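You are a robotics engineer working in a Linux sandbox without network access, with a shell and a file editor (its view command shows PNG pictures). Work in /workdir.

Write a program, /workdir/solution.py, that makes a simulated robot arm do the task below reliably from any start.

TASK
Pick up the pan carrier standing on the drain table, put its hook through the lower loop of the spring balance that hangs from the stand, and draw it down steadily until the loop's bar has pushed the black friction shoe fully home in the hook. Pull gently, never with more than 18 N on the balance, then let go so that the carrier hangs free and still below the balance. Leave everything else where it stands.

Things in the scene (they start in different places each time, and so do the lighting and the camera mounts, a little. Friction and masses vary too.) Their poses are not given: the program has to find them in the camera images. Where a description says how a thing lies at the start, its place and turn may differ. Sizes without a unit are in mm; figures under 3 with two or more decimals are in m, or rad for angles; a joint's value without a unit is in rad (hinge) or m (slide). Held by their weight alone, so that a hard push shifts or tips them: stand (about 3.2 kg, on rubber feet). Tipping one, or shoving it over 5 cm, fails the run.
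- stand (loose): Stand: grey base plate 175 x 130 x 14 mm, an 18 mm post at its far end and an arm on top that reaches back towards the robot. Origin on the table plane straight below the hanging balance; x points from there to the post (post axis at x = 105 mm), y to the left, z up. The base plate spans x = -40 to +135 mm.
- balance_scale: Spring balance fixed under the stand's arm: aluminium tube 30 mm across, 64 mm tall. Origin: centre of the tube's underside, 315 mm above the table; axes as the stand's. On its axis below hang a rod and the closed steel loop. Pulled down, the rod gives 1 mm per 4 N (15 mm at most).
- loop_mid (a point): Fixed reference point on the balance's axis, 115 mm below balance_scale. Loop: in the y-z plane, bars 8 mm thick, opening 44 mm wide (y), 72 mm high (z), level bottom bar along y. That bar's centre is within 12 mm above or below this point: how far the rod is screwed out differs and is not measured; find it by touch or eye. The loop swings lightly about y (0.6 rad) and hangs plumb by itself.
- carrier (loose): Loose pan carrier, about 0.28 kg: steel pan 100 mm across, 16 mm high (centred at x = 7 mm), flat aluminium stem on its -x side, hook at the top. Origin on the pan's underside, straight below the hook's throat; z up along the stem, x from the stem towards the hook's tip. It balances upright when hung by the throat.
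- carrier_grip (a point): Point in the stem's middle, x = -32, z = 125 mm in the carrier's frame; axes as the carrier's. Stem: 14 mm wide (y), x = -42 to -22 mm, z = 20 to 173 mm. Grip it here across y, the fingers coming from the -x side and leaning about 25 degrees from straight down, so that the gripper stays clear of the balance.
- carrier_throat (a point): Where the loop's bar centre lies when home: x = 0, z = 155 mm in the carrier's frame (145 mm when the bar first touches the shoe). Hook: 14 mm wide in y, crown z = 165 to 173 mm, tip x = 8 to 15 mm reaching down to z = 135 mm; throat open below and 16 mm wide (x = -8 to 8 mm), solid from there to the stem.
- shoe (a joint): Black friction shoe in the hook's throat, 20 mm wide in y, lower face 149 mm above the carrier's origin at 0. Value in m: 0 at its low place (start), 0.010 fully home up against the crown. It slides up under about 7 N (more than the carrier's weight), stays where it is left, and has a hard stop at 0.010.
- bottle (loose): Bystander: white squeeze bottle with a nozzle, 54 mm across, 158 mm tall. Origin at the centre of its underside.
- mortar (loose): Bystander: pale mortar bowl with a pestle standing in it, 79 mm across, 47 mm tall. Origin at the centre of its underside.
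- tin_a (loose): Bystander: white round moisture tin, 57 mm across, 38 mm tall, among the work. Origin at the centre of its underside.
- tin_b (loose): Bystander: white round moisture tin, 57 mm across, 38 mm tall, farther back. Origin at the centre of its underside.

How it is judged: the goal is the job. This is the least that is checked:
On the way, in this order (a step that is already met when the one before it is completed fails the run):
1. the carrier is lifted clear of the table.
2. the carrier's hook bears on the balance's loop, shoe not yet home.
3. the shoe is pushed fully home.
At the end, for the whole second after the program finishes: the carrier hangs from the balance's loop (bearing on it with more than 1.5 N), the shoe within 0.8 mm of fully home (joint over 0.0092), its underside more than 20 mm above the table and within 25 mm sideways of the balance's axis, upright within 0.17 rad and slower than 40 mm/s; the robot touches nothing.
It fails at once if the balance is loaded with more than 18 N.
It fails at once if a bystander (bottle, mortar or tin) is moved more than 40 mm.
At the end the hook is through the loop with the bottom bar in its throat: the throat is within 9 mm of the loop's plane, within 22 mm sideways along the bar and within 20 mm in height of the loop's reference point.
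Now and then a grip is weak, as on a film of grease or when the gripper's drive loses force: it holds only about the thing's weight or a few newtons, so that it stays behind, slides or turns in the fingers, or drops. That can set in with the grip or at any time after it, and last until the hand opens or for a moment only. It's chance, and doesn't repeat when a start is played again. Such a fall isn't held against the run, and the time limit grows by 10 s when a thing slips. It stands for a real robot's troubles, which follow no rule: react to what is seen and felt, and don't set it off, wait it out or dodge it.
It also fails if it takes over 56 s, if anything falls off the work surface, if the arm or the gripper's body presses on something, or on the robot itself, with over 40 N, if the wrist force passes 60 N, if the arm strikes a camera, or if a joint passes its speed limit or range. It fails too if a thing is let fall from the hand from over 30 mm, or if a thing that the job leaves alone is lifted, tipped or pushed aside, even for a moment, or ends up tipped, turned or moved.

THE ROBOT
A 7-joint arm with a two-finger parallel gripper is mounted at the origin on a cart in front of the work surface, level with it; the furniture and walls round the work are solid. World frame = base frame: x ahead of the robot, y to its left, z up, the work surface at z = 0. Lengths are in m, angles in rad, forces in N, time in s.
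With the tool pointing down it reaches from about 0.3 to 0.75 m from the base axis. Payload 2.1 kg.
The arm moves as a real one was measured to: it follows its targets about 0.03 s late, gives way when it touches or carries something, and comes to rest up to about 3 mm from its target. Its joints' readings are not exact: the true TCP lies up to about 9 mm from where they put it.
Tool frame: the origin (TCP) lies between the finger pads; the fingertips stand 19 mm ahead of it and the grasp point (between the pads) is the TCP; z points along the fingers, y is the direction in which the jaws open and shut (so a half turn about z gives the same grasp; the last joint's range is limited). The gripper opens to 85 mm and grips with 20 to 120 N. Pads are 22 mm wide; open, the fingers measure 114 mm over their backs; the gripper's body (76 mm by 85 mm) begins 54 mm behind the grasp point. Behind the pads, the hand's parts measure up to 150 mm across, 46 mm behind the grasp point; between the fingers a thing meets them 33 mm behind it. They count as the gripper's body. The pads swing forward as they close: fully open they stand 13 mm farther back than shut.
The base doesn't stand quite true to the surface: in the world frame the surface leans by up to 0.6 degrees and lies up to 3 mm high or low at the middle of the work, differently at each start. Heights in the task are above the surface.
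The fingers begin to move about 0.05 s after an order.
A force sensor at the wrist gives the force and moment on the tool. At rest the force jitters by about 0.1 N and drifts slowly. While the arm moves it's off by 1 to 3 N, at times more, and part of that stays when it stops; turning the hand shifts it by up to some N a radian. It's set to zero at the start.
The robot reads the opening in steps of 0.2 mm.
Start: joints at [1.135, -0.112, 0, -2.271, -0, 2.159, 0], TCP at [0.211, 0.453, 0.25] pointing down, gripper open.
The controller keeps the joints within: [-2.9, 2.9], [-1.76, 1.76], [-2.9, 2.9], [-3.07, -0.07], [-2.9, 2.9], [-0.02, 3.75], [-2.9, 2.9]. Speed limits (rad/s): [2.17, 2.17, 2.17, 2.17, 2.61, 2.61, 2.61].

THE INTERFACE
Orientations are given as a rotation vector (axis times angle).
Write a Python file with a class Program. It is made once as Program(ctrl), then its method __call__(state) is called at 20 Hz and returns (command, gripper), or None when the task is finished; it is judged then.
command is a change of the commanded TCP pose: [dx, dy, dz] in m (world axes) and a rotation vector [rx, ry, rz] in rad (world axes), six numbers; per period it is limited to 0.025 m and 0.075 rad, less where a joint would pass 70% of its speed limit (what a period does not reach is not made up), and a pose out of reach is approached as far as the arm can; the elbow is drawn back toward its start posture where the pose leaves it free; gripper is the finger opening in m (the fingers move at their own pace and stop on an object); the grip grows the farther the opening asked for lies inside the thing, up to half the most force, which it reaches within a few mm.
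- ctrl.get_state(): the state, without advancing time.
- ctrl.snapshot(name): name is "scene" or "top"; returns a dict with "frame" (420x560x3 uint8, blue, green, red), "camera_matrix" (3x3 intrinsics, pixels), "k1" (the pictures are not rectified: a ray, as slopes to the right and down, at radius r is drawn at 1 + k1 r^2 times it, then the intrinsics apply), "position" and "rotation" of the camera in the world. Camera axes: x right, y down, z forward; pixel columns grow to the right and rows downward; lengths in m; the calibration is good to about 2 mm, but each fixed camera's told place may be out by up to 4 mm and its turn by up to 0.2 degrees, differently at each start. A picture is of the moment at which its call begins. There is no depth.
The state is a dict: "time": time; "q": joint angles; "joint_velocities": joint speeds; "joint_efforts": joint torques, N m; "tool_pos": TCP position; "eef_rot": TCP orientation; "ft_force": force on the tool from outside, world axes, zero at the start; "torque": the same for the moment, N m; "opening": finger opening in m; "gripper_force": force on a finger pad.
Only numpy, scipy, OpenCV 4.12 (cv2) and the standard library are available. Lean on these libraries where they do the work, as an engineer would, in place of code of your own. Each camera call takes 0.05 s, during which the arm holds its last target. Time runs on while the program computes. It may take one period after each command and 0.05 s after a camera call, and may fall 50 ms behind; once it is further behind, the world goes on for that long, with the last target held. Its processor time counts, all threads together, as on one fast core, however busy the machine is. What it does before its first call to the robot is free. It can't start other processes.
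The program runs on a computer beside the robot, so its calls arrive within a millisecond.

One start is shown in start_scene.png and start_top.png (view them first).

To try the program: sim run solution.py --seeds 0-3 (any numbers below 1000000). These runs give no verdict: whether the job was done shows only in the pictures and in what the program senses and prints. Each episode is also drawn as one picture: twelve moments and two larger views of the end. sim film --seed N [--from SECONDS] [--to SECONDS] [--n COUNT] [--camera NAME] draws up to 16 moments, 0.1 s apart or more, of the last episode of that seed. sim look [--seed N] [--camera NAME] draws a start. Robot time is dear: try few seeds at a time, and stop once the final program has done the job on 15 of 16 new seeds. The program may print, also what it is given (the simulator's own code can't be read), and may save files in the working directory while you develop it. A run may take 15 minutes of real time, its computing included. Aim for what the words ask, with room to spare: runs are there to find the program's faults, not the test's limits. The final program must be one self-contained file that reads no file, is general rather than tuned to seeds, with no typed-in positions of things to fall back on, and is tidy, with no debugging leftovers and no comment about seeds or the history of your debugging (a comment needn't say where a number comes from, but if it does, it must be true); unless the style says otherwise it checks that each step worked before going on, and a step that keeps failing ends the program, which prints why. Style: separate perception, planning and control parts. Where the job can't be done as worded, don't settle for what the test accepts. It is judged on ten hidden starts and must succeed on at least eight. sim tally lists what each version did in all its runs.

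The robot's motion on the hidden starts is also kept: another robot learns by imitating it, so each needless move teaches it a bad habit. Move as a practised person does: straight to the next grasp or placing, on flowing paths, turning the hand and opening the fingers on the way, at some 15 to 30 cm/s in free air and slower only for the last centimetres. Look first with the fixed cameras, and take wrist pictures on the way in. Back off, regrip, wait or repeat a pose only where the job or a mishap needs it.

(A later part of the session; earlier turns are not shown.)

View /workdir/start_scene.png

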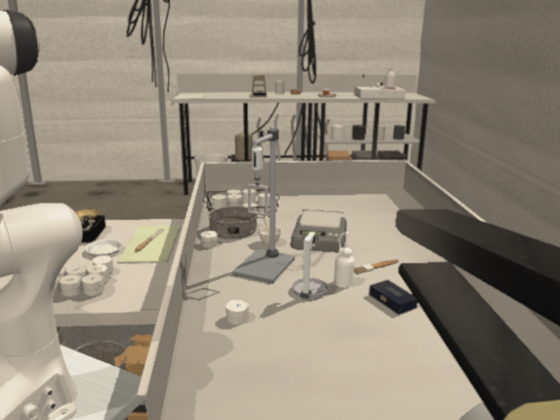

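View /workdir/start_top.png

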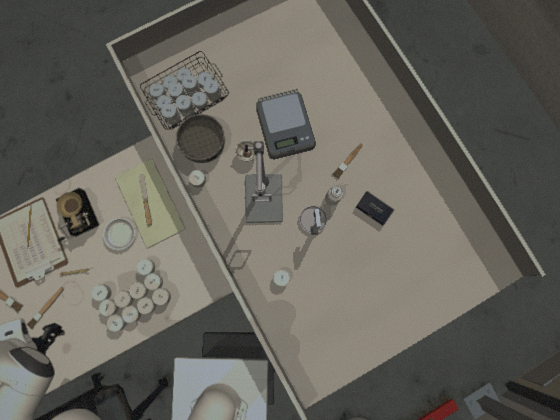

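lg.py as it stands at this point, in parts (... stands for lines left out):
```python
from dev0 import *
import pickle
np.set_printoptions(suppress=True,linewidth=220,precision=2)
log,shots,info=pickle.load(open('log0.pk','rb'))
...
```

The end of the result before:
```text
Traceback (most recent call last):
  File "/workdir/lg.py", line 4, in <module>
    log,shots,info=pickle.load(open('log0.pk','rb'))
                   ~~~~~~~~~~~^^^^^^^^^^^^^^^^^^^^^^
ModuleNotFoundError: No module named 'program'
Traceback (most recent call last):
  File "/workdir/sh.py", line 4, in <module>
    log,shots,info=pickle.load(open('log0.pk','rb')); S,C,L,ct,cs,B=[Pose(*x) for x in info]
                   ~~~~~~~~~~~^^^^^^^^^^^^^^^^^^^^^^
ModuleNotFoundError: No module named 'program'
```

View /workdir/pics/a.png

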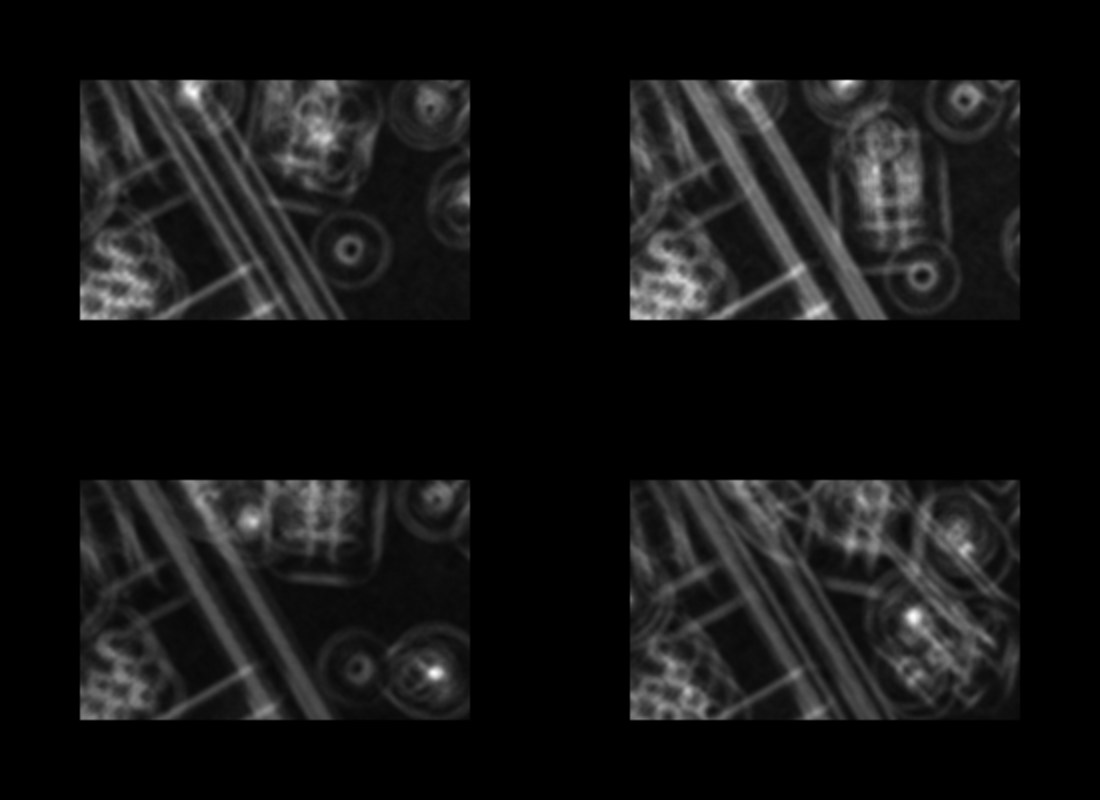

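```bash
cd /workdir; sed -i 's/^import pickle/import pickle,sys,dev0; sys.modules["program"]=dev0/' lg.py sh.py; python3 lg.py | sed 's/  */ /g'; python3 sh.py
```

View /workdir/pics/a.png

```text
 0.00 reach [210.7 452.4 249.7] [ 1.2 -2.2 0.2 1.5 -2.1 -5.6] [0. 0. 0.] [-0. -0. -0.] 85.4 0 [ 1.13 -0.11 0. -2.27 -0. 2.16 0. ]
 0.61 reach [218. 442.1 250.8] [ 6.1 -13.2 0.8 8.7 -14.7 -26.3] [-0.94 1.42 -0.2 ] [0.11 0.07 0.01] 60.5 0 [ 1.12 -0.14 -0.01 -2.3 -0.01 2.17 0.02]
 0.86 reach [244.5 396.6 255.3] [ 9.8 -22.6 0.4 13.8 -24.3 -46.2] [ 0.1 -0.04 -0.19] [0.04 0.16 0.01] 60.0 0 [ 1.07 -0.25 -0.04 -2.42 -0.05 2.22 0.08]
 1.11 reach [279.5 328.7 260.4] [ 9.1 -21.3 -0. 10.3 -23.6 -46. ] [ 0.2 0.47 -0.2 ] [-0.11 0.26 0.01] 60.0 0 [ 0.97 -0.42 -0.08 -2.58 -0.11 2.28 0.16]
 1.36 reach [311.9 261.7 264.5] [ 8.7 -22. 0.2 8.1 -22.5 -45.9] [ 0.19 1.61 -0.78] [-0.1 0.39 0.01] 60.0 0 [ 0.84 -0.55 -0.11 -2.69 -0.18 2.32 0.21]
 1.61 reach [341.7 193.1 268.5] [ 8.5 -22.2 0.1 5.5 -20.4 -46. ] [0.38 1.15 0.59] [-0.08 0.52 0. ] 60.0 0 [ 0.69 -0.66 -0.15 -2.78 -0.24 2.36 0.24]
 1.86 reach [369.1 123.4 271.9] [ 7.9 -22.4 -0. 3.2 -17.8 -45.9] [ 1.15 -0.69 -0.1 ] [-0.02 0.63 -0. ] 60.0 0 [ 0.53 -0.72 -0.19 -2.83 -0.3 2.41 0.26]
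 2.11 reach [393.3 52.6 274.9] [ 7.6 -22.7 -0.6 0.5 -13.7 -46. ] [0.63 0.19 0.26] [0.08 0.71 0. ] 60.0 0 [ 0.38 -0.73 -0.25 -2.84 -0.34 2.46 0.26]
 2.36 reach [413.3 -18.9 275.8] [ 8. -23.3 -0.2 -2.2 -8.8 -46.4] [ 0.04 0.06 -0.15] [ 0.16 0.79 -0. ] 60.0 0 [ 0.24 -0.69 -0.31 -2.83 -0.38 2.53 0.27]
 2.61 reach [431.6 -91.4 276. ] [ 6.9 -23.8 -0.9 -3.4 -5. -46.2] [ 0.49 -0.61 -0.03] [0.28 0.81 0.01] 60.0 0 [ 0.11 -0.6 -0.35 -2.77 -0.39 2.6 0.28]
 2.86 reach [ 446. -165.1 273.6] [ 6.2 -23.8 -1.6 -0.8 -1.4 -45.3] [ 0.65 -0.82 0.47] [0.4 0.78 0. ] 60.0 0 [ 0. -0.48 -0.39 -2.69 -0.38 2.66 0.29]
 3.11 reach [ 457.8 -238.5 267.6] [ 6.1 -24. -3.5 -1.3 1. -43.6] [1.31 0.23 0.3 ] [ 0.5 0.74 -0.01] 60.0 0 [-0.08 -0.33 -0.41 -2.59 -0.34 2.7 0.3 ]
 3.36 reach [ 469.7 -310.6 253.9] [ 7.4 -23.3 -8. -1.2 1. -36.1] [ 0.3 -1.76 0.35] [ 0.59 0.67 -0.04] 60.0 0 [-0.15 -0.15 -0.44 -2.46 -0.26 2.75 0.3 ]
 3.61 reach [ 485.9 -375. 221.7] [ 8.6 -15.4 -15.5 0.6 -2.1 -14.2] [ 0.3 -1.51 -0.23] [ 0.55 0.6 -0.06] 60.0 0 [-0.2 0.06 -0.45 -2.32 -0.12 2.81 0.26]
 3.86 reach [ 504.3 -407.4 172.8] [ 5.1 -7.6 -10.6 1.5 -4.4 -0.1] [ 0.98 -1.36 -0.25] [ 0.68 0.57 -0.01] 60.0 0 [-0.29 0.25 -0.38 -2.23 0.02 2.89 0.18]
 4.11 reach [ 514.7 -420.9 140.3] [ 3.4 -4.2 -5.7 1. -3.5 1.4] [ 0.84 -1.56 0.25] [ 0.68 0.59 -0.01] 60.0 0 [-0.37 0.36 -0.3 -2.17 0.07 2.94 0.14]
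 4.36 reach [ 519.9 -426. 126.3] [ 0.8 -2. 0. 0.4 -1.6 1.7] [ 0.45 -1.45 -0.63] [ 0.68 0.61 -0.02] 60.0 0 [-0.41 0.4 -0.27 -2.14 0.08 2.96 0.14]
 4.41 settle [ 520.1 -426.1 126. ] [ 0.5 -1.8 0.3 -0.3 -0.8 1.9] [ 0.34 -1.28 -0.26] [ 0.67 0.61 -0.03] 60.0 0 
 4.46 settle [ 520.4 -426.3 126.2] [ 0.3 -1.7 0.2 -0.6 -0. 1.8] [ 0.51 -1.2 -0.14] [ 0.69 0.6 -0.02] 60.0 0 
 4.51 settle [ 520.7 -426.5 126.5] [-0.1 -1.4 -0.1 -0.2 0.5 0.7] [ 0.57 -1.23 0.16] [ 0.67 0.59 -0.01] 60.0 0 
 4.56 settle [ 520.9 -427. 126.7] [-0.2 -1. -0.4 0.3 0.6 -0.5] [ 0.71 -0.96 0.23] [ 0.67 0.57 -0. ] 60.0 0 
 4.61 close [ 520.7 -427.5 126.8] [-0. -0.5 -0.4 0.6 0.5 -1.3] [ 0.43 -1.15 0.38] [ 0.67 0.59 -0.01] 60.0 0 
 4.66 close [ 520.4 -427.9 126.7] [ 0.3 -0.1 -0.3 0.8 0.1 -1.9] [ 0.33 -1.52 0.28] [ 0.65 0.61 -0.03] 60.0 0 
 4.71 close [ 520.2 -428.1 126.5] [ 0.5 0.1 -0.2 0.7 -0.2 -2. ] [ 0.24 -1.51 0.25] [ 0.65 0.6 -0.03] 54.1 0 
 4.76 close [ 520.2 -428. 126.4] [ 0.4 0. -0.1 0.6 -0.3 -2. ] [ 0.31 -1.41 0.1 ] [ 0.67 0.6 -0.02] 46.9 0 
 4.81 close [ 520.4 -427.8 126.3] [ 0.2 -0.2 0. 0.4 -0.4 -2.1] [ 0.29 -1.37 0.17] [ 0.67 0.6 -0.02] 39.4 0 
 4.86 close [ 520.6 -427.6 126.3] [ 0. -0.3 0.1 0.4 -0.3 -2.1] [-0.17 -1.52 0.38] [ 0.58 0.71 -0.1 ] 31.8 0 
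 4.91 close [ 520.6 -427.7 126.3] [ 0.1 -0.2 0.1 0.5 -0.4 -2. ] [ 0.35 -1.39 0.17] [ 0.65 0.64 -0.04] 24.2 0 
 4.96 close [ 520.4 -428. 126.2] [ 0.3 0. 0.2 0.6 -0.7 -1.9] [-0.16 -1.41 0.54] [ 0.59 0.67 -0.09] 16.6 0 
 5.01 close [ 520.5 -428.4 126.5] [ 0.1 0.4 -0.2 1.4 0.2 -1.5] [ 0.84 -2.21 -0.89] [ 0.46 0.78 -0.09] 13.3 61 
 5.06 close [ 520.5 -428.2 126.3] [ 0.1 0.3 0.1 1.1 -0.4 -2.3] [ 0.27 -1.57 -0.1 ] [ 0.55 0.75 -0.07] 13.3 61 
 5.11 close [ 520.6 -428.2 126.3] [ 0.1 0.2 0.1 1.1 -0.4 -2.3] [-0.08 -1.17 0.98] [ 0.6 0.7 -0.04] 13.3 62 
 5.16 close [ 520.6 -428.2 126.3] [ 0.1 0.2 0.1 1.1 -0.5 -2.2] [-0.27 -1.27 1.08] [ 0.55 0.72 -0.07] 13.3 62 
 5.21 close [ 520.6 -428.2 126.3] [ 0. 0.2 0.1 1.1 -0.5 -2.2] [-0.1 -1.24 1.01] [ 0.57 0.7 -0.05] 13.3 62 
 5.26 close [ 520.6 -428.2 126.3] [ 0. 0.2 0.1 1.1 -0.5 -2.2] [-0.14 -1.15 1.05] [ 0.6 0.7 -0.05] 13.3 62 
 5.31 close [ 520.6 -428.2 126.3] [ 0. 0.2 0.1 1.1 -0.5 -2.2] [-0.17 -1.11 0.97] [ 0.6 0.7 -0.05] 13.3 62 
 5.36 close [ 520.6 -428.1 126.3] [ 0. 0.2 0.1 1. -0.5 -2.2] [-0.15 -1.08 1.16] [ 0.59 0.71 -0.05] 13.3 62 
 5.56 carry [ 520.7 -428.2 126.3] [ 0. 0.2 3. 1.1 -0.5 -2.2] [ 0.56 -1.82 -0.64] [ 0.59 0.68 -0.06] 13.3 61 [-0.46 0.4 -0.22 -2.14 0.02 2.96 0.17]
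 5.66 carry [ 520.8 -428. 127.3] [-0.1 0.1 11.1 1.2 -0.6 -1.9] [ 0.68 -1.31 -4.21] [ 1.05 0.93 -0.03] 13.3 61 [-0.46 0.4 -0.22 -2.14 0.02 2.96 0.18]
 5.76 carry [ 521.3 -427.8 135.3] [-0.7 0.6 18. 1.5 0.5 -1.2] [ 0.63 -1.75 -4.98] [ 1.09 0.99 -0.02] 13.3 61 [-0.46 0.38 -0.22 -2.14 0.01 2.94 0.18]
 5.86 carry [ 522.1 -427.1 153.6] [-1.9 4.7 19.7 1.7 3.2 4.6] [ 1.02 -2.14 -4. ] [ 0.97 0.9 -0.02] 13.3 61 [-0.46 0.34 -0.22 -2.14 -0.01 2.91 0.19]
 5.96 carry [ 521.7 -423.2 176.5] [-2.8 15.5 12.7 2.5 1.8 20.3] [ 1.49 -3.53 -1.64] [ 0.6 0.82 -0.12] 13.3 61 [-0.46 0.29 -0.22 -2.14 -0.03 2.86 0.19]
 6.06 carry [ 520.3 -407.8 194.2] [-3.2 20.3 3.6 2.1 -1. 29.1] [ 1.14 -3.41 -0.34] [ 0.49 0.79 -0.13] 13.3 61 [-0.45 0.23 -0.21 -2.17 -0.05 2.83 0.18]
 6.16 carry [ 518.4 -382.5 199.8] [-3.2 16.3 2.8 -2.8 -4.3 28. ] [-0.02 -0.73 -1.68] [0.97 0.92 0.02] 13.3 61 [-0.44 0.18 -0.2 -2.23 -0.06 2.83 0.18]
 6.26 carry [ 516.2 -359.6 200.9] [-2.9 15.1 4.7 -4.2 -6.5 28.3] [-0.21 -1.34 -3.09] [0.97 1.01 0.02] 13.3 61 [-0.43 0.14 -0.18 -2.28 -0.07 2.84 0.17]
 6.36 carry [ 514.1 -340. 203.7] [-2.7 17.3 4. -1.6 -5.3 29.3] [ 0.49 -2.21 -2.78] [ 0.71 1.01 -0.05] 13.3 61 [-0.42 0.1 -0.16 -2.33 -0.08 2.85 0.16]
 6.46 carry [ 511.9 -318.3 206.5] [-2.3 17.5 2.9 -1.6 -6. 29.3] [ 0.3 -1.83 -2.88] [ 0.72 1.05 -0.04] 13.3 61 [-0.42 0.06 -0.14 -2.37 -0.08 2.86 0.14]
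 6.56 carry [ 510.1 -295.3 208. ] [-2.2 16.4 2.6 -2. -6.2 28.7] [-0.64 -2.18 -2.87] [ 0.74 1.06 -0.01] 13.3 61 [-0.41 0.02 -0.12 -2.41 -0.08 2.86 0.13]
 6.66 carry [ 508.3 -273.5 208.8] [-1.8 16.5 2.9 -0.9 -6.7 28.5] [ 1.67 -1.13 -2.86] [0.68 1.08 0. ] 13.3 61 [-0.39 -0.01 -0.1 -2.46 -0.08 2.87 0.12]
 6.76 carry [ 506.7 -252.2 209.7] [-1.3 17.1 2.8 1.4 -7.4 28.4] [ 0.26 -1.69 -2.58] [ 0.61 1.15 -0.03] 13.3 61 [-0.38 -0.05 -0.08 -2.49 -0.08 2.87 0.11]
 6.86 carry [ 505.6 -230.2 210.6] [-0.8 17.1 2.5 2. -7.4 28.6] [ 0.94 -1.53 -1.98] [ 0.58 1.17 -0.03] 13.3 61 [-0.37 -0.08 -0.06 -2.53 -0.08 2.88 0.09]
 6.96 carry [ 504.9 -207.8 211.3] [-0.3 16.8 2.4 1.9 -7.3 28.4] [ 0.14 -1.46 -2.46] [0.55 1.17 0. ] 13.3 61 [-0.35 -0.1 -0.05 -2.56 -0.07 2.88 0.08]
 7.06 carry [ 504.8 -185.8 211.8] [ 0.5 16.8 2.3 2.1 -7.2 28.5] [ 0.18 -1.27 -2.35] [ 0.48 1.2 -0.01] 13.3 61 [-0.33 -0.13 -0.03 -2.58 -0.06 2.88 0.06]
 7.16 carry [ 505.3 -163.9 212.1] [ 1.6 16.8 2.3 2.5 -7.1 28.6] [ 0.8 -0.3 -1.58] [ 0.43 1.22 -0.03] 13.3 61 [-0.3 -0.15 -0.01 -2.6 -0.04 2.89 0.05]
 7.26 carry [ 507.1 -142. 212.4] [ 3.1 15.1 2.1 2.6 -6.7 26.1] [ 0.14 -0.42 -3.06] [ 0.41 1.24 -0.02] 13.3 61 [-0.28 -0.16 0. -2.62 -0.03 2.89 0.04]
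 7.36 carry [ 510.3 -121.6 212.7] [ 4.7 11.1 2. 2. -6.2 20.7] [ 0.5 -0.19 -2.36] [0.47 1.26 0.04] 13.3 61 [-0.25 -0.17 0.02 -2.62 -0.02 2.89 0.03]
 7.46 carry [ 514.1 -105.8 212.9] [ 7.4 7.1 1.7 1.6 -5.2 15.1] [ 0.11 0.53 -2.76] [0.46 1.28 0.04] 13.3 61 [-0.23 -0.17 0.03 -2.62 -0.01 2.89 0.03]
 7.56 carry [519.8 -95.5 213.5] [ 9.7 2.9 1.2 1.8 -3.5 8. ] [ 0.03 0.35 -2.77] [0.41 1.33 0.05] 13.3 61 [-0.22 -0.16 0.04 -2.61 -0.01 2.89 0.02]
 7.66 carry [528.4 -90.9 213.4] [ 7.5 -0.5 1.2 1.2 -2. 1.6] [ 0.48 0.11 -2.69] [0.43 1.21 0.07] 13.3 61 [-0.21 -0.14 0.04 -2.59 -0.01 2.89 0.02]
 7.76 carry [535.9 -91.3 212.6] [ 2.9 -0.4 2. 0.6 -1.6 0.2] [ 1.32 -0.7 -2.71] [ 0.24 1.15 -0.02] 13.3 61 [-0.21 -0.12 0.04 -2.57 -0.01 2.89 0.02]
 7.86 settle2 [538.8 -91.9 212.3] [ 0.4 0.1 2.4 0.4 -1.4 -0. ] [ 1.43 -0.85 -2.74] [ 0.27 1.15 -0.02] 13.3 61 
 7.91 settle2 [538.9 -91.9 212.4] [ 0.4 0.1 2.2 0.4 -1.2 -0. ] [ 0.62 -0.55 -2.74] [ 0.3 1.25 -0. ] 13.3 61 
 7.96 settle2 [538.9 -91.9 212.7] [ 0.4 0.1 1.9 0.5 -1. 0. ] [ 0.59 -0.67 -2.91] [ 0.28 1.27 -0. ] 13.3 61 
 8.01 settle2 [538.8 -92. 213.2] [ 0.4 0.2 1.5 0.6 -0.7 0.1] [ 0.51 -0.78 -2.81] [ 0.29 1.25 -0. ] 13.3 61 
 8.06 settle2 [538.8 -92.1 213.7] [ 0.4 0.3 0.9 0.7 -0.3 0.3] [ 0.74 -0.57 -2.84] [ 0.28 1.25 -0.01] 13.3 61 
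 8.11 settle2 [538.8 -92.1 214.2] [ 0.4 0.4 0.4 0.8 -0.1 0.3] [ 0.69 -0.66 -2.58] [ 0.29 1.24 -0.02] 13.3 61 
 8.16 settle2 [538.8 -92.2 214.5] [ 0.4 0.4 0.1 0.8 -0.2 0.3] [ 0.57 -0.72 -2.55] [ 0.28 1.26 -0.02] 13.3 61 
 8.21 settle2 [538.9 -92.1 214.6] [ 0.4 0.3 0. 0.7 -0.4 0.1] [ 0.61 -0.63 -2.55] [ 0.27 1.25 -0.02] 13.3 61 
 8.26 insert [539. -91.9 214.7] [ 0.9 -0.1 -0.3 0.7 -0.4 -0.2] [ 0.76 -0.71 -2.71] [ 0.28 1.24 -0.01] 13.3 61 
 8.46 insert [539.3 -92. 214.7] [ 6.1 -1.6 -2.1 0.4 -0.1 0.1] [-0.26 -0.47 -2.38] [0.3 1.36 0. ] 13.3 61 
 8.56 insert [544.1 -93.3 213.8] [10.9 -2.5 -2.7 0. -0.4 0.1] [-1.26 -0.49 -2.23] [0.34 1.48 0. ] 13.3 61 
 8.66 insert [556.2 -96.2 210.8] [ 8.5 -1.8 -0.5 -1. -1.5 0.2] [ 0.32 -1.68 -3.28] [ 0.28 1.29 -0. ] 13.3 61 
 8.76 insert [569.2 -99. 208.5] [ 5.3 -0.9 1.4 -1.6 -0.2 0.3] [ 2.31 -0.75 -3.48] [ 0.24 1.19 -0.03] 13.3 61 
 8.86 insert [ 578.1 -100.4 209.2] [ 4.4 -1. 0.6 -1.6 3.3 0. ] [ 0.74 -0.87 -3.44] [ 0.27 1.18 -0.01] 13.3 61 
 8.96 insert [ 583.6 -101.1 210.7] [ 3.5 -1.1 -1. -1.1 1.3 -1.6] [ 0.43 -1.07 -2.48] [ 0.26 1.22 -0. ] 13.3 61 
 9.06 insert [ 587.6 -102.3 210.7] [ 0.7 -0.2 -1. -0.4 -0.6 -2.1] [ 0.58 -0.99 -2.39] [ 0.26 1.16 -0.02] 13.3 61 
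 9.11 settle3 [ 588.6 -102.8 210. ] [-0.3 0.3 -0.2 -0.4 -1.4 -1.6] [ 0.92 -1.12 -2.73] [ 0.26 1.16 -0.02] 13.3 61 
 9.16 settle3 [ 588.6 -103. 209.1] [-0.3 0.5 0.7 -0.4 -2.7 -1. ] [ 0.63 -0.84 -3.35] [ 0.25 1.28 -0.02] 13.3 61 
 9.21 settle3 [ 588.5 -102.9 208.8] [-0.2 0.4 0.9 -0.3 -3.2 -0.8] [ 0.08 -1.01 -2.95] [ 0.25 1.31 -0.03] 13.3 61 
 9.26 settle3 [ 588.6 -102.6 208.9] [-0.3 0.1 0.8 -0.4 -3. -0.6] [ 0.56 -0.79 -2.54] [ 0.29 1.26 -0.02] 13.3 61 
 9.31 settle3 [ 588.7 -102.3 209.2] [-0.4 -0.2 0.6 -0.5 -2.5 -0.6] [ 0.56 -0.78 -2.83] [ 0.3 1.26 -0.01] 13.3 61 
 9.36 settle3 [ 588.8 -102.2 209.5] [-0.5 -0.3 0.2 -0.5 -1.7 -0.5] [ 0.82 -0.35 -2.73] [0.31 1.24 0.01] 13.3 61 
 9.41 pull [ 588.9 -102.3 209.8] [-0.6 -0.2 -0.7 -0.4 -1.1 -0.3] [ 0.61 -0.54 -2.48] [0.3 1.23 0. ] 13.3 61 
 9.56 pull [ 588.6 -102.7 209.8] [-0.3 0.2 -1.3 -0.1 -1.2 0.3] [ 0.82 -0.8 -2.7 ] [ 0.26 1.25 -0.01] 13.3 61 
 9.61 pull [ 588.4 -102.6 209.5] [-0.1 0.1 -1.6 -0.1 -1.4 0.1] [ 0.9 -0.92 -2.53] [ 0.28 1.24 -0.01] 13.3 61 
 9.66 pull [ 588.1 -102.5 209.1] [ 0.2 0. -1.8 -0.1 -1.4 0. ] [ 0.76 -1.06 -2.65] [ 0.26 1.24 -0.01] 13.3 61 
 9.71 pull [ 587.8 -102.4 208.7] [ 0.5 -0.1 -1.9 -0.1 -1.4 -0.1] [ 0.51 -0.9 -2.86] [ 0.28 1.26 -0. ] 13.3 61 
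 9.76 pull [ 587.6 -102.3 208.2] [ 0.7 -0.2 -2. -0.2 -1.4 -0.1] [ 0.58 -0.95 -2.56] [ 0.28 1.25 -0.01] 13.3 61 
 9.81 pull [ 587.6 -102.4 207.6] [ 0.7 -0.1 -2. -0.1 -1.4 -0.1] [ 0.56 -1.01 -2.6 ] [ 0.28 1.25 -0.01] 13.3 61 
 9.86 pull [ 587.7 -102.4 206.9] [ 0.6 -0.1 -1.9 -0.1 -1.4 -0.1] [ 0.49 -0.89 -2.55] [ 0.27 1.24 -0.01] 13.3 61 
 9.91 pull [ 587.8 -102.5 206.2] [ 0.5 -0. -1.8 -0.1 -1.4 -0. ] [ 0.57 -0.83 -2.56] [ 0.26 1.24 -0.01] 13.3 61 
 9.96 pull [ 587.8 -102.5 205.5] [ 0.5 -0. -1.8 -0.1 -1.4 -0.1] [ 0.56 -1.01 -2.58] [ 0.26 1.24 -0.02] 13.3 61 
10.01 pull [ 587.9 -102.4 204.9] [ 0.4 -0. -1.8 -0.1 -1.4 -0.1] [ 0.43 -0.86 -2.74] [ 0.28 1.24 -0.02] 13.3 61 
10.06 pull [ 587.8 -102.4 204.3] [ 0.5 -0.1 -1.8 -0.1 -1.4 -0.1] [ 0.69 -0.54 -2.56] [ 0.29 1.25 -0. ] 13.3 61 
10.11 pull [ 587.8 -102.4 203.8] [ 0.5 -0.1 -1.9 -0.1 -1.4 -0.1] [ 0.58 -0.72 -2.46] [ 0.28 1.24 -0.01] 13.3 61 
10.16 pull [ 587.8 -102.4 203.3] [ 0.5 -0.1 -1.9 -0.1 -1.4 -0.1] [ 0.65 -0.46 -2.59] [ 0.27 1.24 -0.01] 13.3 61 
10.21 pull [ 587.8 -102.4 202.7] [ 0.5 -0.1 -1.9 -0.1 -1.4 -0.1] [ 0.49 -0.64 -2.63] [ 0.28 1.25 -0.02] 13.3 61 
10.26 pull [ 587.8 -102.4 202. ] [ 0.5 -0.1 -1.9 -0.1 -1.4 -0. ] [ 0.44 -0.74 -2.7 ] [ 0.27 1.25 -0.01] 13.3 61 
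10.31 pull [ 587.8 -102.4 201.4] [ 0.5 -0. -1.9 -0.1 -1.4 -0. ] [ 0.73 -1.02 -2.64] [ 0.28 1.23 -0. ] 13.3 61 
10.36 pull [ 587.8 -102.4 200.8] [ 0.5 -0. -1.8 -0.1 -1.4 -0. ] [ 0.66 -1.04 -2.49] [ 0.28 1.25 -0.02] 13.3 61 
10.41 pull [ 587.8 -102.4 200.2] [ 0.5 -0.1 -1.8 -0.1 -1.4 -0.1] [ 0.46 -0.63 -2.54] [ 0.27 1.25 -0.03] 13.3 61 
10.46 pull [ 587.8 -102.4 199.6] [ 0.5 -0.1 -1.9 -0.1 -1.4 -0.1] [ 0.75 -0.63 -2.74] [ 0.27 1.24 -0.01] 13.3 61 
10.51 pull [ 587.8 -102.4 199. ] [ 0.5 -0.1 -1.9 -0.1 -1.4 -0.1] [ 0.69 -0.68 -2.56] [0.28 1.24 0. ] 13.3 61 
10.56 pull [ 587.8 -102.4 198.4] [ 0.5 -0. -1.9 -0.1 -1.4 -0.1] [ 0.61 -0.62 -2.54] [ 0.27 1.25 -0.01] 13.3 61 
10.61 pull [ 587.8 -102.4 197.8] [ 0.5 -0.1 -1.9 -0.1 -1.4 -0.1] [ 0.7 -0.85 -2.62] [ 0.27 1.24 -0.01] 13.3 61 
10.66 pull [ 587.8 -102.4 197.2] [ 0.5 -0.1 -1.9 -0.1 -1.4 -0.1] [ 0.93 -0.97 -2.45] [ 0.28 1.25 -0.03] 13.3 61 
10.71 pull [ 587.8 -102.4 196.6] [ 0.5 -0.1 -1.9 -0.1 -1.4 -0.1] [ 0.72 -0.85 -2.41] [ 0.29 1.24 -0.02] 13.3 61 
10.76 pull [ 587.8 -102.4 196. ] [ 0.5 -0.1 -1.9 -0.1 -1.4 -0.1] [ 0.49 -0.89 -2.32] [ 0.27 1.25 -0. ] 13.3 61 
10.81 pull [ 587.8 -102.4 195.4] [ 0.5 -0. -1.9 -0.1 -1.4 -0. ] [ 0.51 -0.87 -2.42] [ 0.27 1.25 -0.01] 13.3 61 
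10.86 pull [ 587.8 -102.5 194.8] [ 0.5 -0. -1.9 -0.1 -1.4 -0. ] [ 0.56 -0.76 -2.44] [ 0.28 1.25 -0.01] 13.3 61 
10.91 pull [ 587.8 -102.4 194.2] [ 0.5 -0.1 -1.9 -0.1 -1.4 -0. ] [ 0.88 -0.73 -2.54] [ 0.29 1.25 -0. ] 13.3 61 
10.96 pull [ 587.8 -102.4 193.6] [ 0.5 -0. -1.9 -0.1 -1.4 -0. ] [ 0.8 -0.64 -2.76] [ 0.28 1.25 -0.01] 13.3 61 
11.01 pull [ 587.8 -102.4 193.1] [ 0.5 -0. -1.9 -0.1 -1.4 -0. ] [ 0.71 -0.7 -2.74] [ 0.27 1.25 -0.02] 13.3 61 
11.06 pull [ 587.8 -102.4 192.4] [ 0.5 -0. -1.9 -0.1 -1.4 -0. ] [ 0.8 -0.74 -2.66] [ 0.28 1.24 -0.01] 13.3 61 
11.11 pull [ 587.8 -102.4 191.9] [ 0.5 -0.1 -1.9 -0.1 -1.4 -0.1] [ 0.49 -0.9 -2.85] [ 0.28 1.25 -0.02] 13.3 61 
11.16 pull [ 587.8 -102.4 191.2] [ 0.5 -0. -1.9 -0.1 -1.4 -0.1] [ 0.34 -0.63 -2.86] [ 0.27 1.26 -0.01] 13.3 61 
11.21 pull [ 587.8 -102.4 190.6] [ 0.5 -0. -1.9 -0.1 -1.4 -0. ] [ 0.42 -0.56 -2.93] [ 0.28 1.27 -0.02] 13.3 61 
11.26 pull [ 587.8 -102.4 190. ] [ 0.5 -0.1 -1.9 -0.1 -1.4 -0.1] [ 0.34 -0.97 -2.71] [ 0.27 1.25 -0. ] 13.3 61 
11.31 pull [ 587.8 -102.4 189.5] [ 0.5 -0. -1.9 -0.1 -1.4 -0. ] [ 0.35 -0.9 -2.79] [ 0.29 1.26 -0.01] 13.3 61 
11.36 pull [ 587.8 -102.4 188.8] [ 0.5 -0.1 -1.9 -0.1 -1.4 -0. ] [ 0.3 -0.81 -2.79] [ 0.28 1.26 -0.01] 13.3 61 
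11.41 pull [ 587.8 -102.5 188.2] [ 0.5 -0. -1.9 -0.1 -1.4 0. ] [ 0.6 -0.95 -2.93] [ 0.27 1.26 -0.01] 13.3 61 
11.46 pull [ 587.8 -102.5 187.7] [ 0.5 -0. -1.9 -0. -1.4 -0.1] [ 0.73 -0.85 -2.9 ] [ 0.29 1.25 -0.01] 13.3 61 
11.51 pull [ 587.8 -102.4 187. ] [ 0.5 -0.1 -1.9 -0.1 -1.4 -0.1] [ 0.61 -0.7 -3.02] [ 0.28 1.24 -0.01] 13.3 61 
11.56 pull [ 587.8 -102.5 186.4] [ 0.5 -0. -1.9 -0.1 -1.5 0. ] [ 0.47 -0.7 -2.63] [ 0.29 1.25 -0.01] 13.3 61 
11.61 pull [ 587.8 -102.4 185.9] [ 0.5 -0. -1.9 -0. -1.4 -0. ] [ 0.46 -0.72 -2.61] [ 0.28 1.25 -0. ] 13.3 61 
11.66 pull [ 587.8 -102.5 185.3] [ 0.5 -0. -1.9 -0. -1.4 -0. ] [ 0.63 -0.79 -2.45] [ 0.29 1.26 -0.01] 13.3 61 
11.71 pull [ 587.8 -102.5 184.6] [ 0.5 -0. -1.9 -0.1 -1.4 0. ] [ 0.67 -0.75 -2.52] [ 0.28 1.24 -0.01] 13.3 61 
11.76 pull [ 587.8 -102.4 184. ] [ 0.5 -0. -1.9 -0.1 -1.5 -0. ] [ 0.7 -0.85 -2.51] [ 0.27 1.24 -0.01] 13.3 61 
11.81 pull [ 587.8 -102.5 183.4] [ 0.5 -0. -1.9 -0.1 -1.4 0. ] [ 0.66 -0.75 -2.63] [0.28 1.25 0.01] 13.3 61 
11.86 pull [ 587.8 -102.5 182.9] [ 0.5 -0. -1.9 -0.1 -1.4 0. ] [ 0.62 -0.77 -2.57] [ 0.27 1.24 -0.01] 13.3 61 
11.91 pull [ 587.8 -102.4 182.3] [ 0.5 -0. -1.9 -0. -1.4 -0. ] [ 0.85 -0.75 -2.28] [ 0.29 1.23 -0.01] 13.3 61 
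11.96 pull [ 588. -102.5 181.9] [ 0.3 -0. -2.2 0.1 -0.6 -0. ] [ 0.99 -0.71 -1.79] [ 0.24 1.12 -0.02] 13.3 61 
12.01 pull [ 588.3 -102.5 181.8] [ 0. 0.1 -2.7 0.3 0.6 0.1] [ 0.87 -0.92 -1.5 ] [ 0.24 1.05 -0.01] 13.3 61 
12.06 pull [ 588.4 -102.6 181.6] [-0.1 0.1 -3.1 0.4 1.2 -0. ] [ 0.81 -0.65 -0.99] [ 0.24 0.99 -0.01] 13.3 61 
12.11 pull [ 588.6 -102.6 181.4] [-0.3 0.1 -3.5 0.5 1.6 -0. ] [ 0.76 -0.79 -0.21] [ 0.23 0.92 -0.02] 13.3 61 
12.16 pull [ 588.7 -102.6 181.2] [-0.4 0.1 -3.9 0.6 2.4 0. ] [ 0.72 -0.64 0.23] [ 0.21 0.85 -0.03] 13.3 61 
12.21 pull [ 588.9 -102.7 181. ] [-0.6 0.2 -4.3 0.8 3.3 0. ] [ 0.56 -0.81 0.92] [ 0.19 0.8 -0.03] 13.3 61 
12.26 pull [ 589.1 -102.7 180.8] [-0.8 0.2 -4.6 0.9 4. 0.1] [ 0.56 -0.46 1.47] [ 0.2 0.71 -0.01] 13.3 61 
12.31 pull [ 589.4 -102.7 180.6] [-1. 0.2 -5. 1.1 4.9 0. ] [ 0.43 -0.58 2.1 ] [ 0.18 0.64 -0.01] 13.3 62 
12.36 pull [ 589.5 -102.8 180.3] [-1.2 0.3 -5.4 1.2 5.6 0. ] [ 0.5 -0.47 2.6 ] [0.16 0.56 0. ] 13.3 62 
12.41 pull [ 589.7 -102.8 180.1] [-1.4 0.3 -5.8 1.3 6.4 0.1] [ 0.15 -0.48 3.17] [ 0.15 0.49 -0.02] 13.3 62 
12.46 pull [ 589.9 -102.8 179.9] [-1.6 0.3 -6.2 1.5 7.2 0. ] [ 0.2 -0.48 3.76] [ 0.14 0.41 -0.02] 13.3 62 
12.51 pull [ 590.1 -102.8 179.7] [-1.8 0.4 -6.6 1.6 7.9 0. ] [ 0.4 -0.36 4.32] [ 0.12 0.34 -0.01] 13.3 62 
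12.56 pull [ 590.2 -102.9 179.5] [-1.9 0.4 -6.9 1.7 8.6 0. ] [ 0.44 -0.42 4.72] [ 0.12 0.29 -0.02] 13.3 62 
12.61 pull [ 590.3 -102.9 179.1] [-2. 0.4 -7.2 1.8 8.9 0. ] [ 0.41 -0.42 4.89] [ 0.12 0.28 -0.02] 13.3 62 
12.66 pull [ 590.3 -102.9 178.5] [-2. 0.4 -7.1 1.7 8.7 0. ] [ 0.55 -0.61 4.94] [ 0.11 0.29 -0.02] 13.3 62 
12.71 pull [ 590.3 -102.9 177.8] [-2. 0.4 -7.1 1.7 8.6 0. ] [ 0.41 -0.72 4.86] [ 0.11 0.29 -0.01] 13.3 62 
12.76 pull [ 590.3 -102.9 177.1] [-2. 0.4 -7. 1.7 8.6 0. ] [ 0.37 -0.53 4.95] [ 0.12 0.3 -0.01] 13.3 62 
12.81 pull [ 590.3 -102.9 176.5] [-2. 0.4 -6.9 1.7 8.7 0. ] [ 0.55 -0.28 4.8 ] [ 0.12 0.28 -0.01] 13.3 62 
12.86 pull [ 590.3 -102.9 175.9] [-2. 0.4 -6.9 1.7 8.7 0.1] [ 0.44 -0.64 4.72] [ 0.12 0.27 -0.01] 13.3 62 
12.91 pull [ 590.3 -102.9 175.3] [-2. 0.4 -6.9 1.7 8.7 0. ] [ 0.48 -0.75 4.72] [ 0.11 0.29 -0.02] 13.3 62 
12.96 pull [ 590.3 -102.9 174.7] [-2. 0.4 -6.9 1.7 8.6 0. ] [ 0.61 -0.83 4.98] [ 0.11 0.29 -0.01] 13.3 62 
13.01 pull [ 590.3 -102.9 174.1] [-2. 0.4 -7. 1.7 8.6 0. ] [ 0.66 -0.94 4.91] [ 0.12 0.3 -0.02] 13.3 62 
13.06 pull [ 590.3 -102.9 173.5] [-2. 0.4 -7. 1.7 8.7 0. ] [ 0.64 -0.73 4.85] [ 0.11 0.27 -0.01] 13.3 62 
13.11 pull [ 590.3 -102.9 172.9] [-2. 0.4 -7. 1.8 8.6 -0. ] [ 0.59 -0.52 4.81] [ 0.11 0.28 -0.01] 13.3 62 
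13.16 pull [ 590.3 -102.9 172.3] [-2. 0.4 -7. 1.7 8.7 0. ] [ 0.61 -0.7 4.9 ] [ 0.12 0.29 -0.01] 13.3 62 
13.21 pull [ 590.3 -102.9 171.7] [-2. 0.4 -7. 1.7 8.6 0. ] [ 0.55 -0.79 4.89] [ 0.11 0.29 -0.02] 13.3 62 
13.26 pull [ 590.3 -102.9 171.1] [-2. 0.4 -7. 1.7 8.7 0. ] [ 0.37 -0.72 4.72] [ 0.1 0.3 -0.01] 13.3 62 
13.31 pull [ 590.3 -102.9 170.5] [-2. 0.4 -7. 1.7 8.7 -0. ] [ 0.38 -0.89 4.67] [ 0.11 0.3 -0.02] 13.3 62 
13.36 pull [ 590.3 -102.9 169.9] [-2. 0.4 -7. 1.7 8.7 0.1] [ 0.3 -0.78 4.78] [ 0.11 0.3 -0.02] 13.3 62 
13.41 pull [ 590.3 -102.9 169.3] [-2. 0.4 -7. 1.8 8.8 0. ] [ 0.03 -0.69 5.26] [ 0.11 0.24 -0.01] 13.3 62 
13.46 pull [ 590.6 -102.9 169.1] [-2.3 0.4 -7.1 1.9 9.9 0. ] [-0.01 -0.51 6.11] [ 0.1 0.14 -0.01] 13.3 62 
13.51 pull [ 590.8 -103. 169.1] [-2.5 0.5 -7.3 2.1 11. 0. ] [ 0.06 -0.5 6.22] [ 0.08 0.1 -0. ] 13.3 62 
13.56 pull [ 590.9 -103. 168.9] [-2.6 0.5 -7.5 2.2 11.2 0. ] [-0.06 -0.59 6.5 ] [ 0.08 0.06 -0.01] 13.3 62 
13.61 pull [ 590.9 -103. 168.8] [-2.6 0.5 -7.7 2.2 11.3 0. ] [ 0.03 -0.52 6.71] [ 0.08 0.07 -0.01] 13.3 62 
13.66 pull [ 591. -103. 168.8] [-2.7 0.5 -7.9 2.2 11.6 -0. ] [ 0.04 -0.7 6.95] [ 0.07 0.03 -0.01] 13.3 62 
13.71 pull [ 591. -103. 168.7] [-2.7 0.5 -8.1 2.3 11.9 0. ] [-0.04 -0.68 7.22] [ 0.06 -0.01 -0.01] 13.3 62 
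13.76 pull [ 591.1 -103. 168.6] [-2.8 0.6 -8.3 2.4 12.3 0.1] [ 0.04 -0.62 7.5 ] [ 0.04 -0.03 -0. ] 13.3 62 
13.81 pull [ 591.3 -103. 168.4] [-3. 0.5 -8.5 2.5 12.8 -0. ] [-0.13 -0.63 7.88] [ 0.05 -0.1 0. ] 13.3 62 
13.86 pull [ 591.3 -103. 168.3] [-3. 0.6 -8.7 2.5 13.2 -0. ] [-0.13 -0.61 8.17] [ 0.05 -0.14 -0. ] 13.3 62 
13.91 pull [ 591.5 -103.1 168.2] [-3.1 0.6 -8.9 2.6 13.6 0. ] [-0.1 -0.54 8.59] [ 0.03 -0.17 -0.01] 13.3 62 
13.96 pull [ 591.5 -103.1 168.1] [-3.2 0.6 -9.1 2.7 13.9 -0.1] [-0.37 -0.53 8.95] [ 0.03 -0.2 -0. ] 13.3 62 
14.01 pull [ 591.6 -103.1 168. ] [-3.3 0.6 -9.3 2.7 14.3 0. ] [-0.24 -0.46 9.12] [ 0.03 -0.22 -0.01] 13.3 62 
14.06 pull [ 591.7 -103.1 167.9] [-3.4 0.6 -9.5 2.8 14.7 0. ] [-0.23 -0.31 9.39] [ 0.03 -0.26 -0.01] 13.3 62 
14.11 hold [ 591.8 -103.1 167.8] [-3.5 0.7 -9.3 2.9 15. 0. ] [-0.24 -0.39 9.72] [ 0.01 -0.31 -0. ] 13.3 63 
14.16 hold [ 591.9 -103.1 167.7] [-3.6 0.6 -9.3 3. 15.5 -0.1] [-0.2 -0.39 9.78] [ 0.01 -0.32 -0. ] 13.3 63 
14.21 hold [ 591.9 -103.2 167.7] [-3.6 0.7 -9.3 3. 15.7 -0. ] [-0.17 -0.48 9.86] [ 0. -0.34 -0.01] 13.3 63 
14.26 hold [ 591.9 -103.2 167.7] [-3.6 0.7 -9.3 3. 15.7 0. ] [-0.24 -0.49 9.76] [ 0.02 -0.32 -0. ] 13.3 63 
14.31 hold [ 591.9 -103.2 167.7] [-3.6 0.7 -9.3 3. 15.7 -0. ] [-0.2 -0.49 9.82] [ 0. -0.34 -0.02] 13.3 63 
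14.36 hold [ 591.9 -103.1 167.7] [-3.6 0.7 -9.3 3.1 15.7 -0.1] [-0.31 -0.49 9.74] [ 0.01 -0.33 -0. ] 13.3 63 
14.41 relax [ 591.9 -103.2 167.7] [-3.6 0.7 -8.9 3.1 15.8 0. ] [-0.32 -0.42 9.8 ] [ 0.01 -0.31 -0.01] 13.3 63 
14.56 relax [ 591.9 -103.2 167.7] [-3.6 0.7 -8.5 3.1 15.7 -0. ] [-0.27 -0.56 9.85] [ 0.01 -0.32 -0. ] 13.3 63 
14.61 relax [ 591.9 -103.2 167.7] [-3.6 0.7 -8.1 3.1 15.8 -0. ] [-0.27 -0.51 9.82] [ 0. -0.31 -0.01] 13.3 63 
14.66 relax [ 591.9 -103.1 167.7] [-3.6 0.7 -7.7 3.1 15.8 -0.1] [-0.36 -0.49 9.74] [ 0. -0.32 -0.01] 13.3 63 
14.71 relax [ 592. -103.2 167.8] [-3.7 0.7 -7.3 3.1 15.9 -0. ] [-0.28 -0.5 9.47] [ 0.01 -0.26 -0.02] 13.3 63 
14.76 relax [ 592. -103.2 168. ] [-3.7 0.7 -7.2 3.2 16.2 -0. ] [-0.17 -0.53 8.9 ] [ 0.02 -0.22 -0.01] 13.3 63 
14.81 relax [ 592.1 -103.2 168.2] [-3.8 0.7 -6.9 3.3 16.5 -0.1] [ 0. -0.45 8.48] [ 0.04 -0.14 -0.02] 13.3 63 
14.86 relax [ 592.1 -103.2 168.3] [-3.8 0.7 -6.7 3.3 16.8 -0. ] [-0.15 -0.62 7.87] [ 0.04 -0.09 0. ] 13.3 63 
14.91 relax [ 592.1 -103.2 168.4] [-3.8 0.7 -6.4 3.3 16.9 -0. ] [-0.12 -0.61 7.51] [ 0.05 -0.03 -0.01] 13.3 63 
14.96 relax [ 592.1 -103.2 168.5] [-3.8 0.7 -6.1 3.4 16.9 -0. ] [-0.01 -0.54 7.24] [ 0.06 -0. -0.01] 13.3 63 
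15.01 relax [ 592. -103.2 168.7] [-3.7 0.7 -5.8 3.3 16.4 -0. ] [-0.12 -0.64 6.83] [ 0.07 0.05 -0.01] 13.3 63 
15.06 relax [ 591.9 -103.1 168.8] [-3.6 0.7 -5.6 3.2 15.7 -0.1] [ 0.02 -0.51 6.45] [ 0.08 0.1 -0. ] 13.3 62 
15.11 relax [ 591.7 -103.1 169. ] [-3.4 0.6 -5.3 3.1 15. -0. ] [ 0.06 -0.55 6.07] [ 0.09 0.17 -0.02] 13.3 62 
15.16 relax [ 591.5 -103.1 169.1] [-3.2 0.6 -5.1 3. 14.3 -0. ] [-0.05 -0.62 5.46] [ 0.08 0.21 -0.01] 13.3 62 
15.21 relax [ 591.4 -103.1 169.3] [-3.1 0.6 -4.8 3. 13.8 -0. ] [ 0.05 -0.77 5.23] [ 0.12 0.25 -0.03] 13.3 62 
15.26 relax [ 591.3 -103.1 169.4] [-3. 0.6 -4.6 2.9 13.4 0. ] [ 0.11 -0.76 4.8 ] [ 0.1 0.3 -0.02] 13.3 62 
15.31 relax [ 591.2 -103. 169.5] [-2.9 0.6 -4.3 2.9 12.9 -0.1] [ 0.14 -0.77 4.4 ] [ 0.12 0.33 -0.01] 13.3 62 
15.36 relax [ 591.1 -103. 169.7] [-2.8 0.5 -4. 2.8 12.4 -0. ] [ 0.37 -0.88 3.91] [ 0.12 0.39 -0.02] 13.3 62 
15.41 relax [ 591. -103. 169.8] [-2.7 0.5 -3.8 2.8 11.9 -0. ] [ 0.3 -0.9 3.72] [ 0.13 0.44 -0. ] 13.3 62 
15.46 relax [ 590.8 -103. 170. ] [-2.5 0.5 -3.5 2.7 11.3 -0. ] [ 0.38 -0.66 3.32] [ 0.15 0.49 -0.01] 13.3 62 
15.51 relax [ 590.7 -103. 170.1] [-2.4 0.5 -3.3 2.6 10.8 -0. ] [ 0.27 -0.86 2.77] [ 0.16 0.56 -0.01] 13.3 62 
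15.56 relax [ 590.6 -102.9 170.3] [-2.3 0.4 -3. 2.5 10.3 -0. ] [ 0.35 -1.05 2.38] [ 0.16 0.6 -0.01] 13.3 62 
15.61 relax [ 590.5 -102.9 170.4] [-2.2 0.4 -2.7 2.5 9.7 0. ] [ 0.5 -0.9 1.94] [ 0.17 0.63 -0.02] 13.3 62 
15.66 relax [ 590.3 -102.9 170.5] [-2. 0.4 -2.5 2.4 9.2 0. ] [ 0.79 -0.87 1.43] [ 0.19 0.69 -0.01] 13.3 62 
15.71 relax [ 590.2 -102.9 170.7] [-1.9 0.4 -2.2 2.3 8.7 0.1] [ 0.82 -0.67 1.32] [ 0.2 0.74 -0.01] 13.3 62 
15.76 relax [ 590.1 -102.9 170.8] [-1.8 0.4 -2. 2.3 8.2 0.1] [ 0.96 -0.69 0.82] [ 0.2 0.78 -0.01] 13.3 62 
15.81 relax [ 590. -102.9 171. ] [-1.7 0.4 -2.1 2.2 7.7 0.1] [ 0.7 -0.79 0.41] [ 0.21 0.84 -0.01] 13.3 62 
15.86 relax [ 589.8 -102.8 171. ] [-1.5 0.3 -2.2 2.1 7.1 0. ] [ 0.61 -0.68 0.25] [ 0.22 0.86 -0.01] 13.3 62 
15.91 relax [ 589.8 -102.8 171.1] [-1.5 0.4 -2.2 2.1 6.8 0.1] [ 0.53 -0.5 0.21] [ 0.22 0.87 -0.02] 13.3 62 
15.96 relax [ 589.8 -102.8 171.1] [-1.5 0.3 -2.2 2.1 6.8 0.1] [ 0.58 -0.63 0.3 ] [0.22 0.85 0.01] 13.3 62 
16.01 open [ 589.8 -102.8 171.1] [-1.5 0.3 -2.2 2.1 6.8 0.1] [ 0.54 -0.56 0.24] [ 0.22 0.89 -0.01] 13.3 62 
16.06 open [ 589.8 -102.8 171. ] [-1.5 0.4 -2.2 2.1 6.8 0.1] [ 0.7 -0.65 0.21] [ 0.21 0.86 -0.01] 13.3 62 
16.11 open [ 589.8 -102.8 171.1] [-1.5 0.4 -2.2 2.1 6.8 0.1] [ 0.7 -0.69 0.4 ] [ 0.2 0.82 -0.01] 19.2 0 
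16.16 open [ 589.8 -102.8 171.1] [-1.5 0.3 -2.2 2.1 6.8 0.1] [ 0.58 -0.56 0.19] [ 0.2 0.87 -0.02] 26.6 0 
16.21 open [ 589.8 -102.9 171. ] [-1.4 0.4 -2.2 2.1 6.7 0.1] [ 0.58 -0.7 0.21] [ 0.2 0.85 -0.02] 34.1 0 
16.26 open [ 589.8 -102.8 171. ] [-1.5 0.4 -2.2 2.1 6.8 0.1] [ 0.66 -0.6 0.37] [ 0.2 0.84 -0.01] 41.6 0 
16.31 open [ 589.8 -102.8 171.1] [-1.5 0.4 -2.2 2.1 6.8 0.1] [ 0.55 -0.79 0.36] [ 0.2 0.86 -0.01] 48.8 0 
16.36 open [ 589.8 -102.8 171.1] [-1.5 0.4 -2.2 2.1 6.8 0. ] [ 0.67 -0.64 0.22] [ 0.2 0.85 -0.02] 49.9 0 
16.41 open [ 589.8 -102.8 171. ] [-1.5 0.3 -2.2 2.1 6.8 0. ] [ 0.55 -0.7 0.35] [ 0.21 0.85 -0.02] 49.9 0 
16.46 open [ 589.8 -102.8 171. ] [-1.5 0.4 -2.2 2.1 6.8 0.1] [ 0.72 -0.73 0.32] [ 0.2 0.84 -0.01] 49.9 0 
16.51 open [ 589.8 -102.8 171. ] [-1.5 0.4 -2.2 2.1 6.8 0.1] [ 0.63 -0.61 0.17] [ 0.2 0.86 -0.01] 49.9 0 
16.56 open [ 589.8 -102.8 171. ] [-1.4 0.4 -2.2 2.1 6.7 0.1] [ 0.58 -0.7 0.2 ] [ 0.2 0.84 -0. ] 49.9 0 
16.66 leave [ 589.7 -102.9 171.1] [-4.3 0.9 -1.4 2.2 6.8 0.1] [ 0.77 -0.69 0.26] [ 0.2 0.83 -0.01] 49.9 0 
16.76 leave [ 587.7 -102.5 171.5] [-10.7 2.1 0.7 2.1 6.1 0.1] [ 1.75 -0.64 -0.1 ] [ 0.19 0.74 -0.01] 49.9 0 
16.86 leave [ 578.9 -101. 173.8] [-16.1 3.2 2.5 1.8 4.6 0.2] [ 2.29 -1.25 -0.08] [ 0.17 0.76 -0.02] 49.9 0 
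16.96 leave [563.6 -98.1 179. ] [-16.1 3.2 1.7 1.7 4.9 0. ] [ 1.04 -1.4 0.03] [ 0.19 0.8 -0.02] 49.9 0 
17.06 leave [546.8 -94.9 184.8] [-11.3 2.1 -0.7 1.9 6.8 -0.1] [ 0.36 -1.17 1.07] [ 0.22 0.88 -0.01] 49.9 0 
17.16 leave [534.3 -92.6 188.3] [-7.4 1.4 -1.7 2.1 7. 0. ] [-0.18 -0.21 0.9 ] [ 0.22 0.91 -0.01] 49.9 0 
17.26 leave [526.8 -91.2 189.9] [-5.2 1. -1.7 2.1 6.7 0.1] [ 0.37 -0.91 0.28] [ 0.2 0.87 -0.02] 49.9 0 
17.36 leave [522.3 -90.4 191. ] [-2.8 0.6 -2.2 2.1 6.8 0.1] [ 0.25 -0.99 0.2 ] [ 0.2 0.88 -0.02] 49.9 0 
17.46 leave [520.5 -90.1 191.7] [-1.1 0.3 -2.8 2.2 7.1 0.1] [ 0.24 -0.93 0.27] [ 0.2 0.87 -0.03] 49.9 0 
17.66 leave [520.5 -90.1 191.6] [-1. 0.3 -2.8 2.1 6.9 0.1] [ 0.65 -1.09 0.1 ] [ 0.18 0.84 -0.02] 49.9 0 
17.86 leave [520.5 -90.1 191.6] [-1. 0.3 -2.8 2.1 6.9 0.2] [ 0.66 -1.03 0.02] [ 0.2 0.84 -0.03] 49.9 0 
18.06 leave [520.5 -90.1 191.6] [-1. 0.3 -2.8 2.1 6.9 0.2] [ 0.71 -1.13 0. ] [ 0.19 0.83 -0.02] 49.9 0
```

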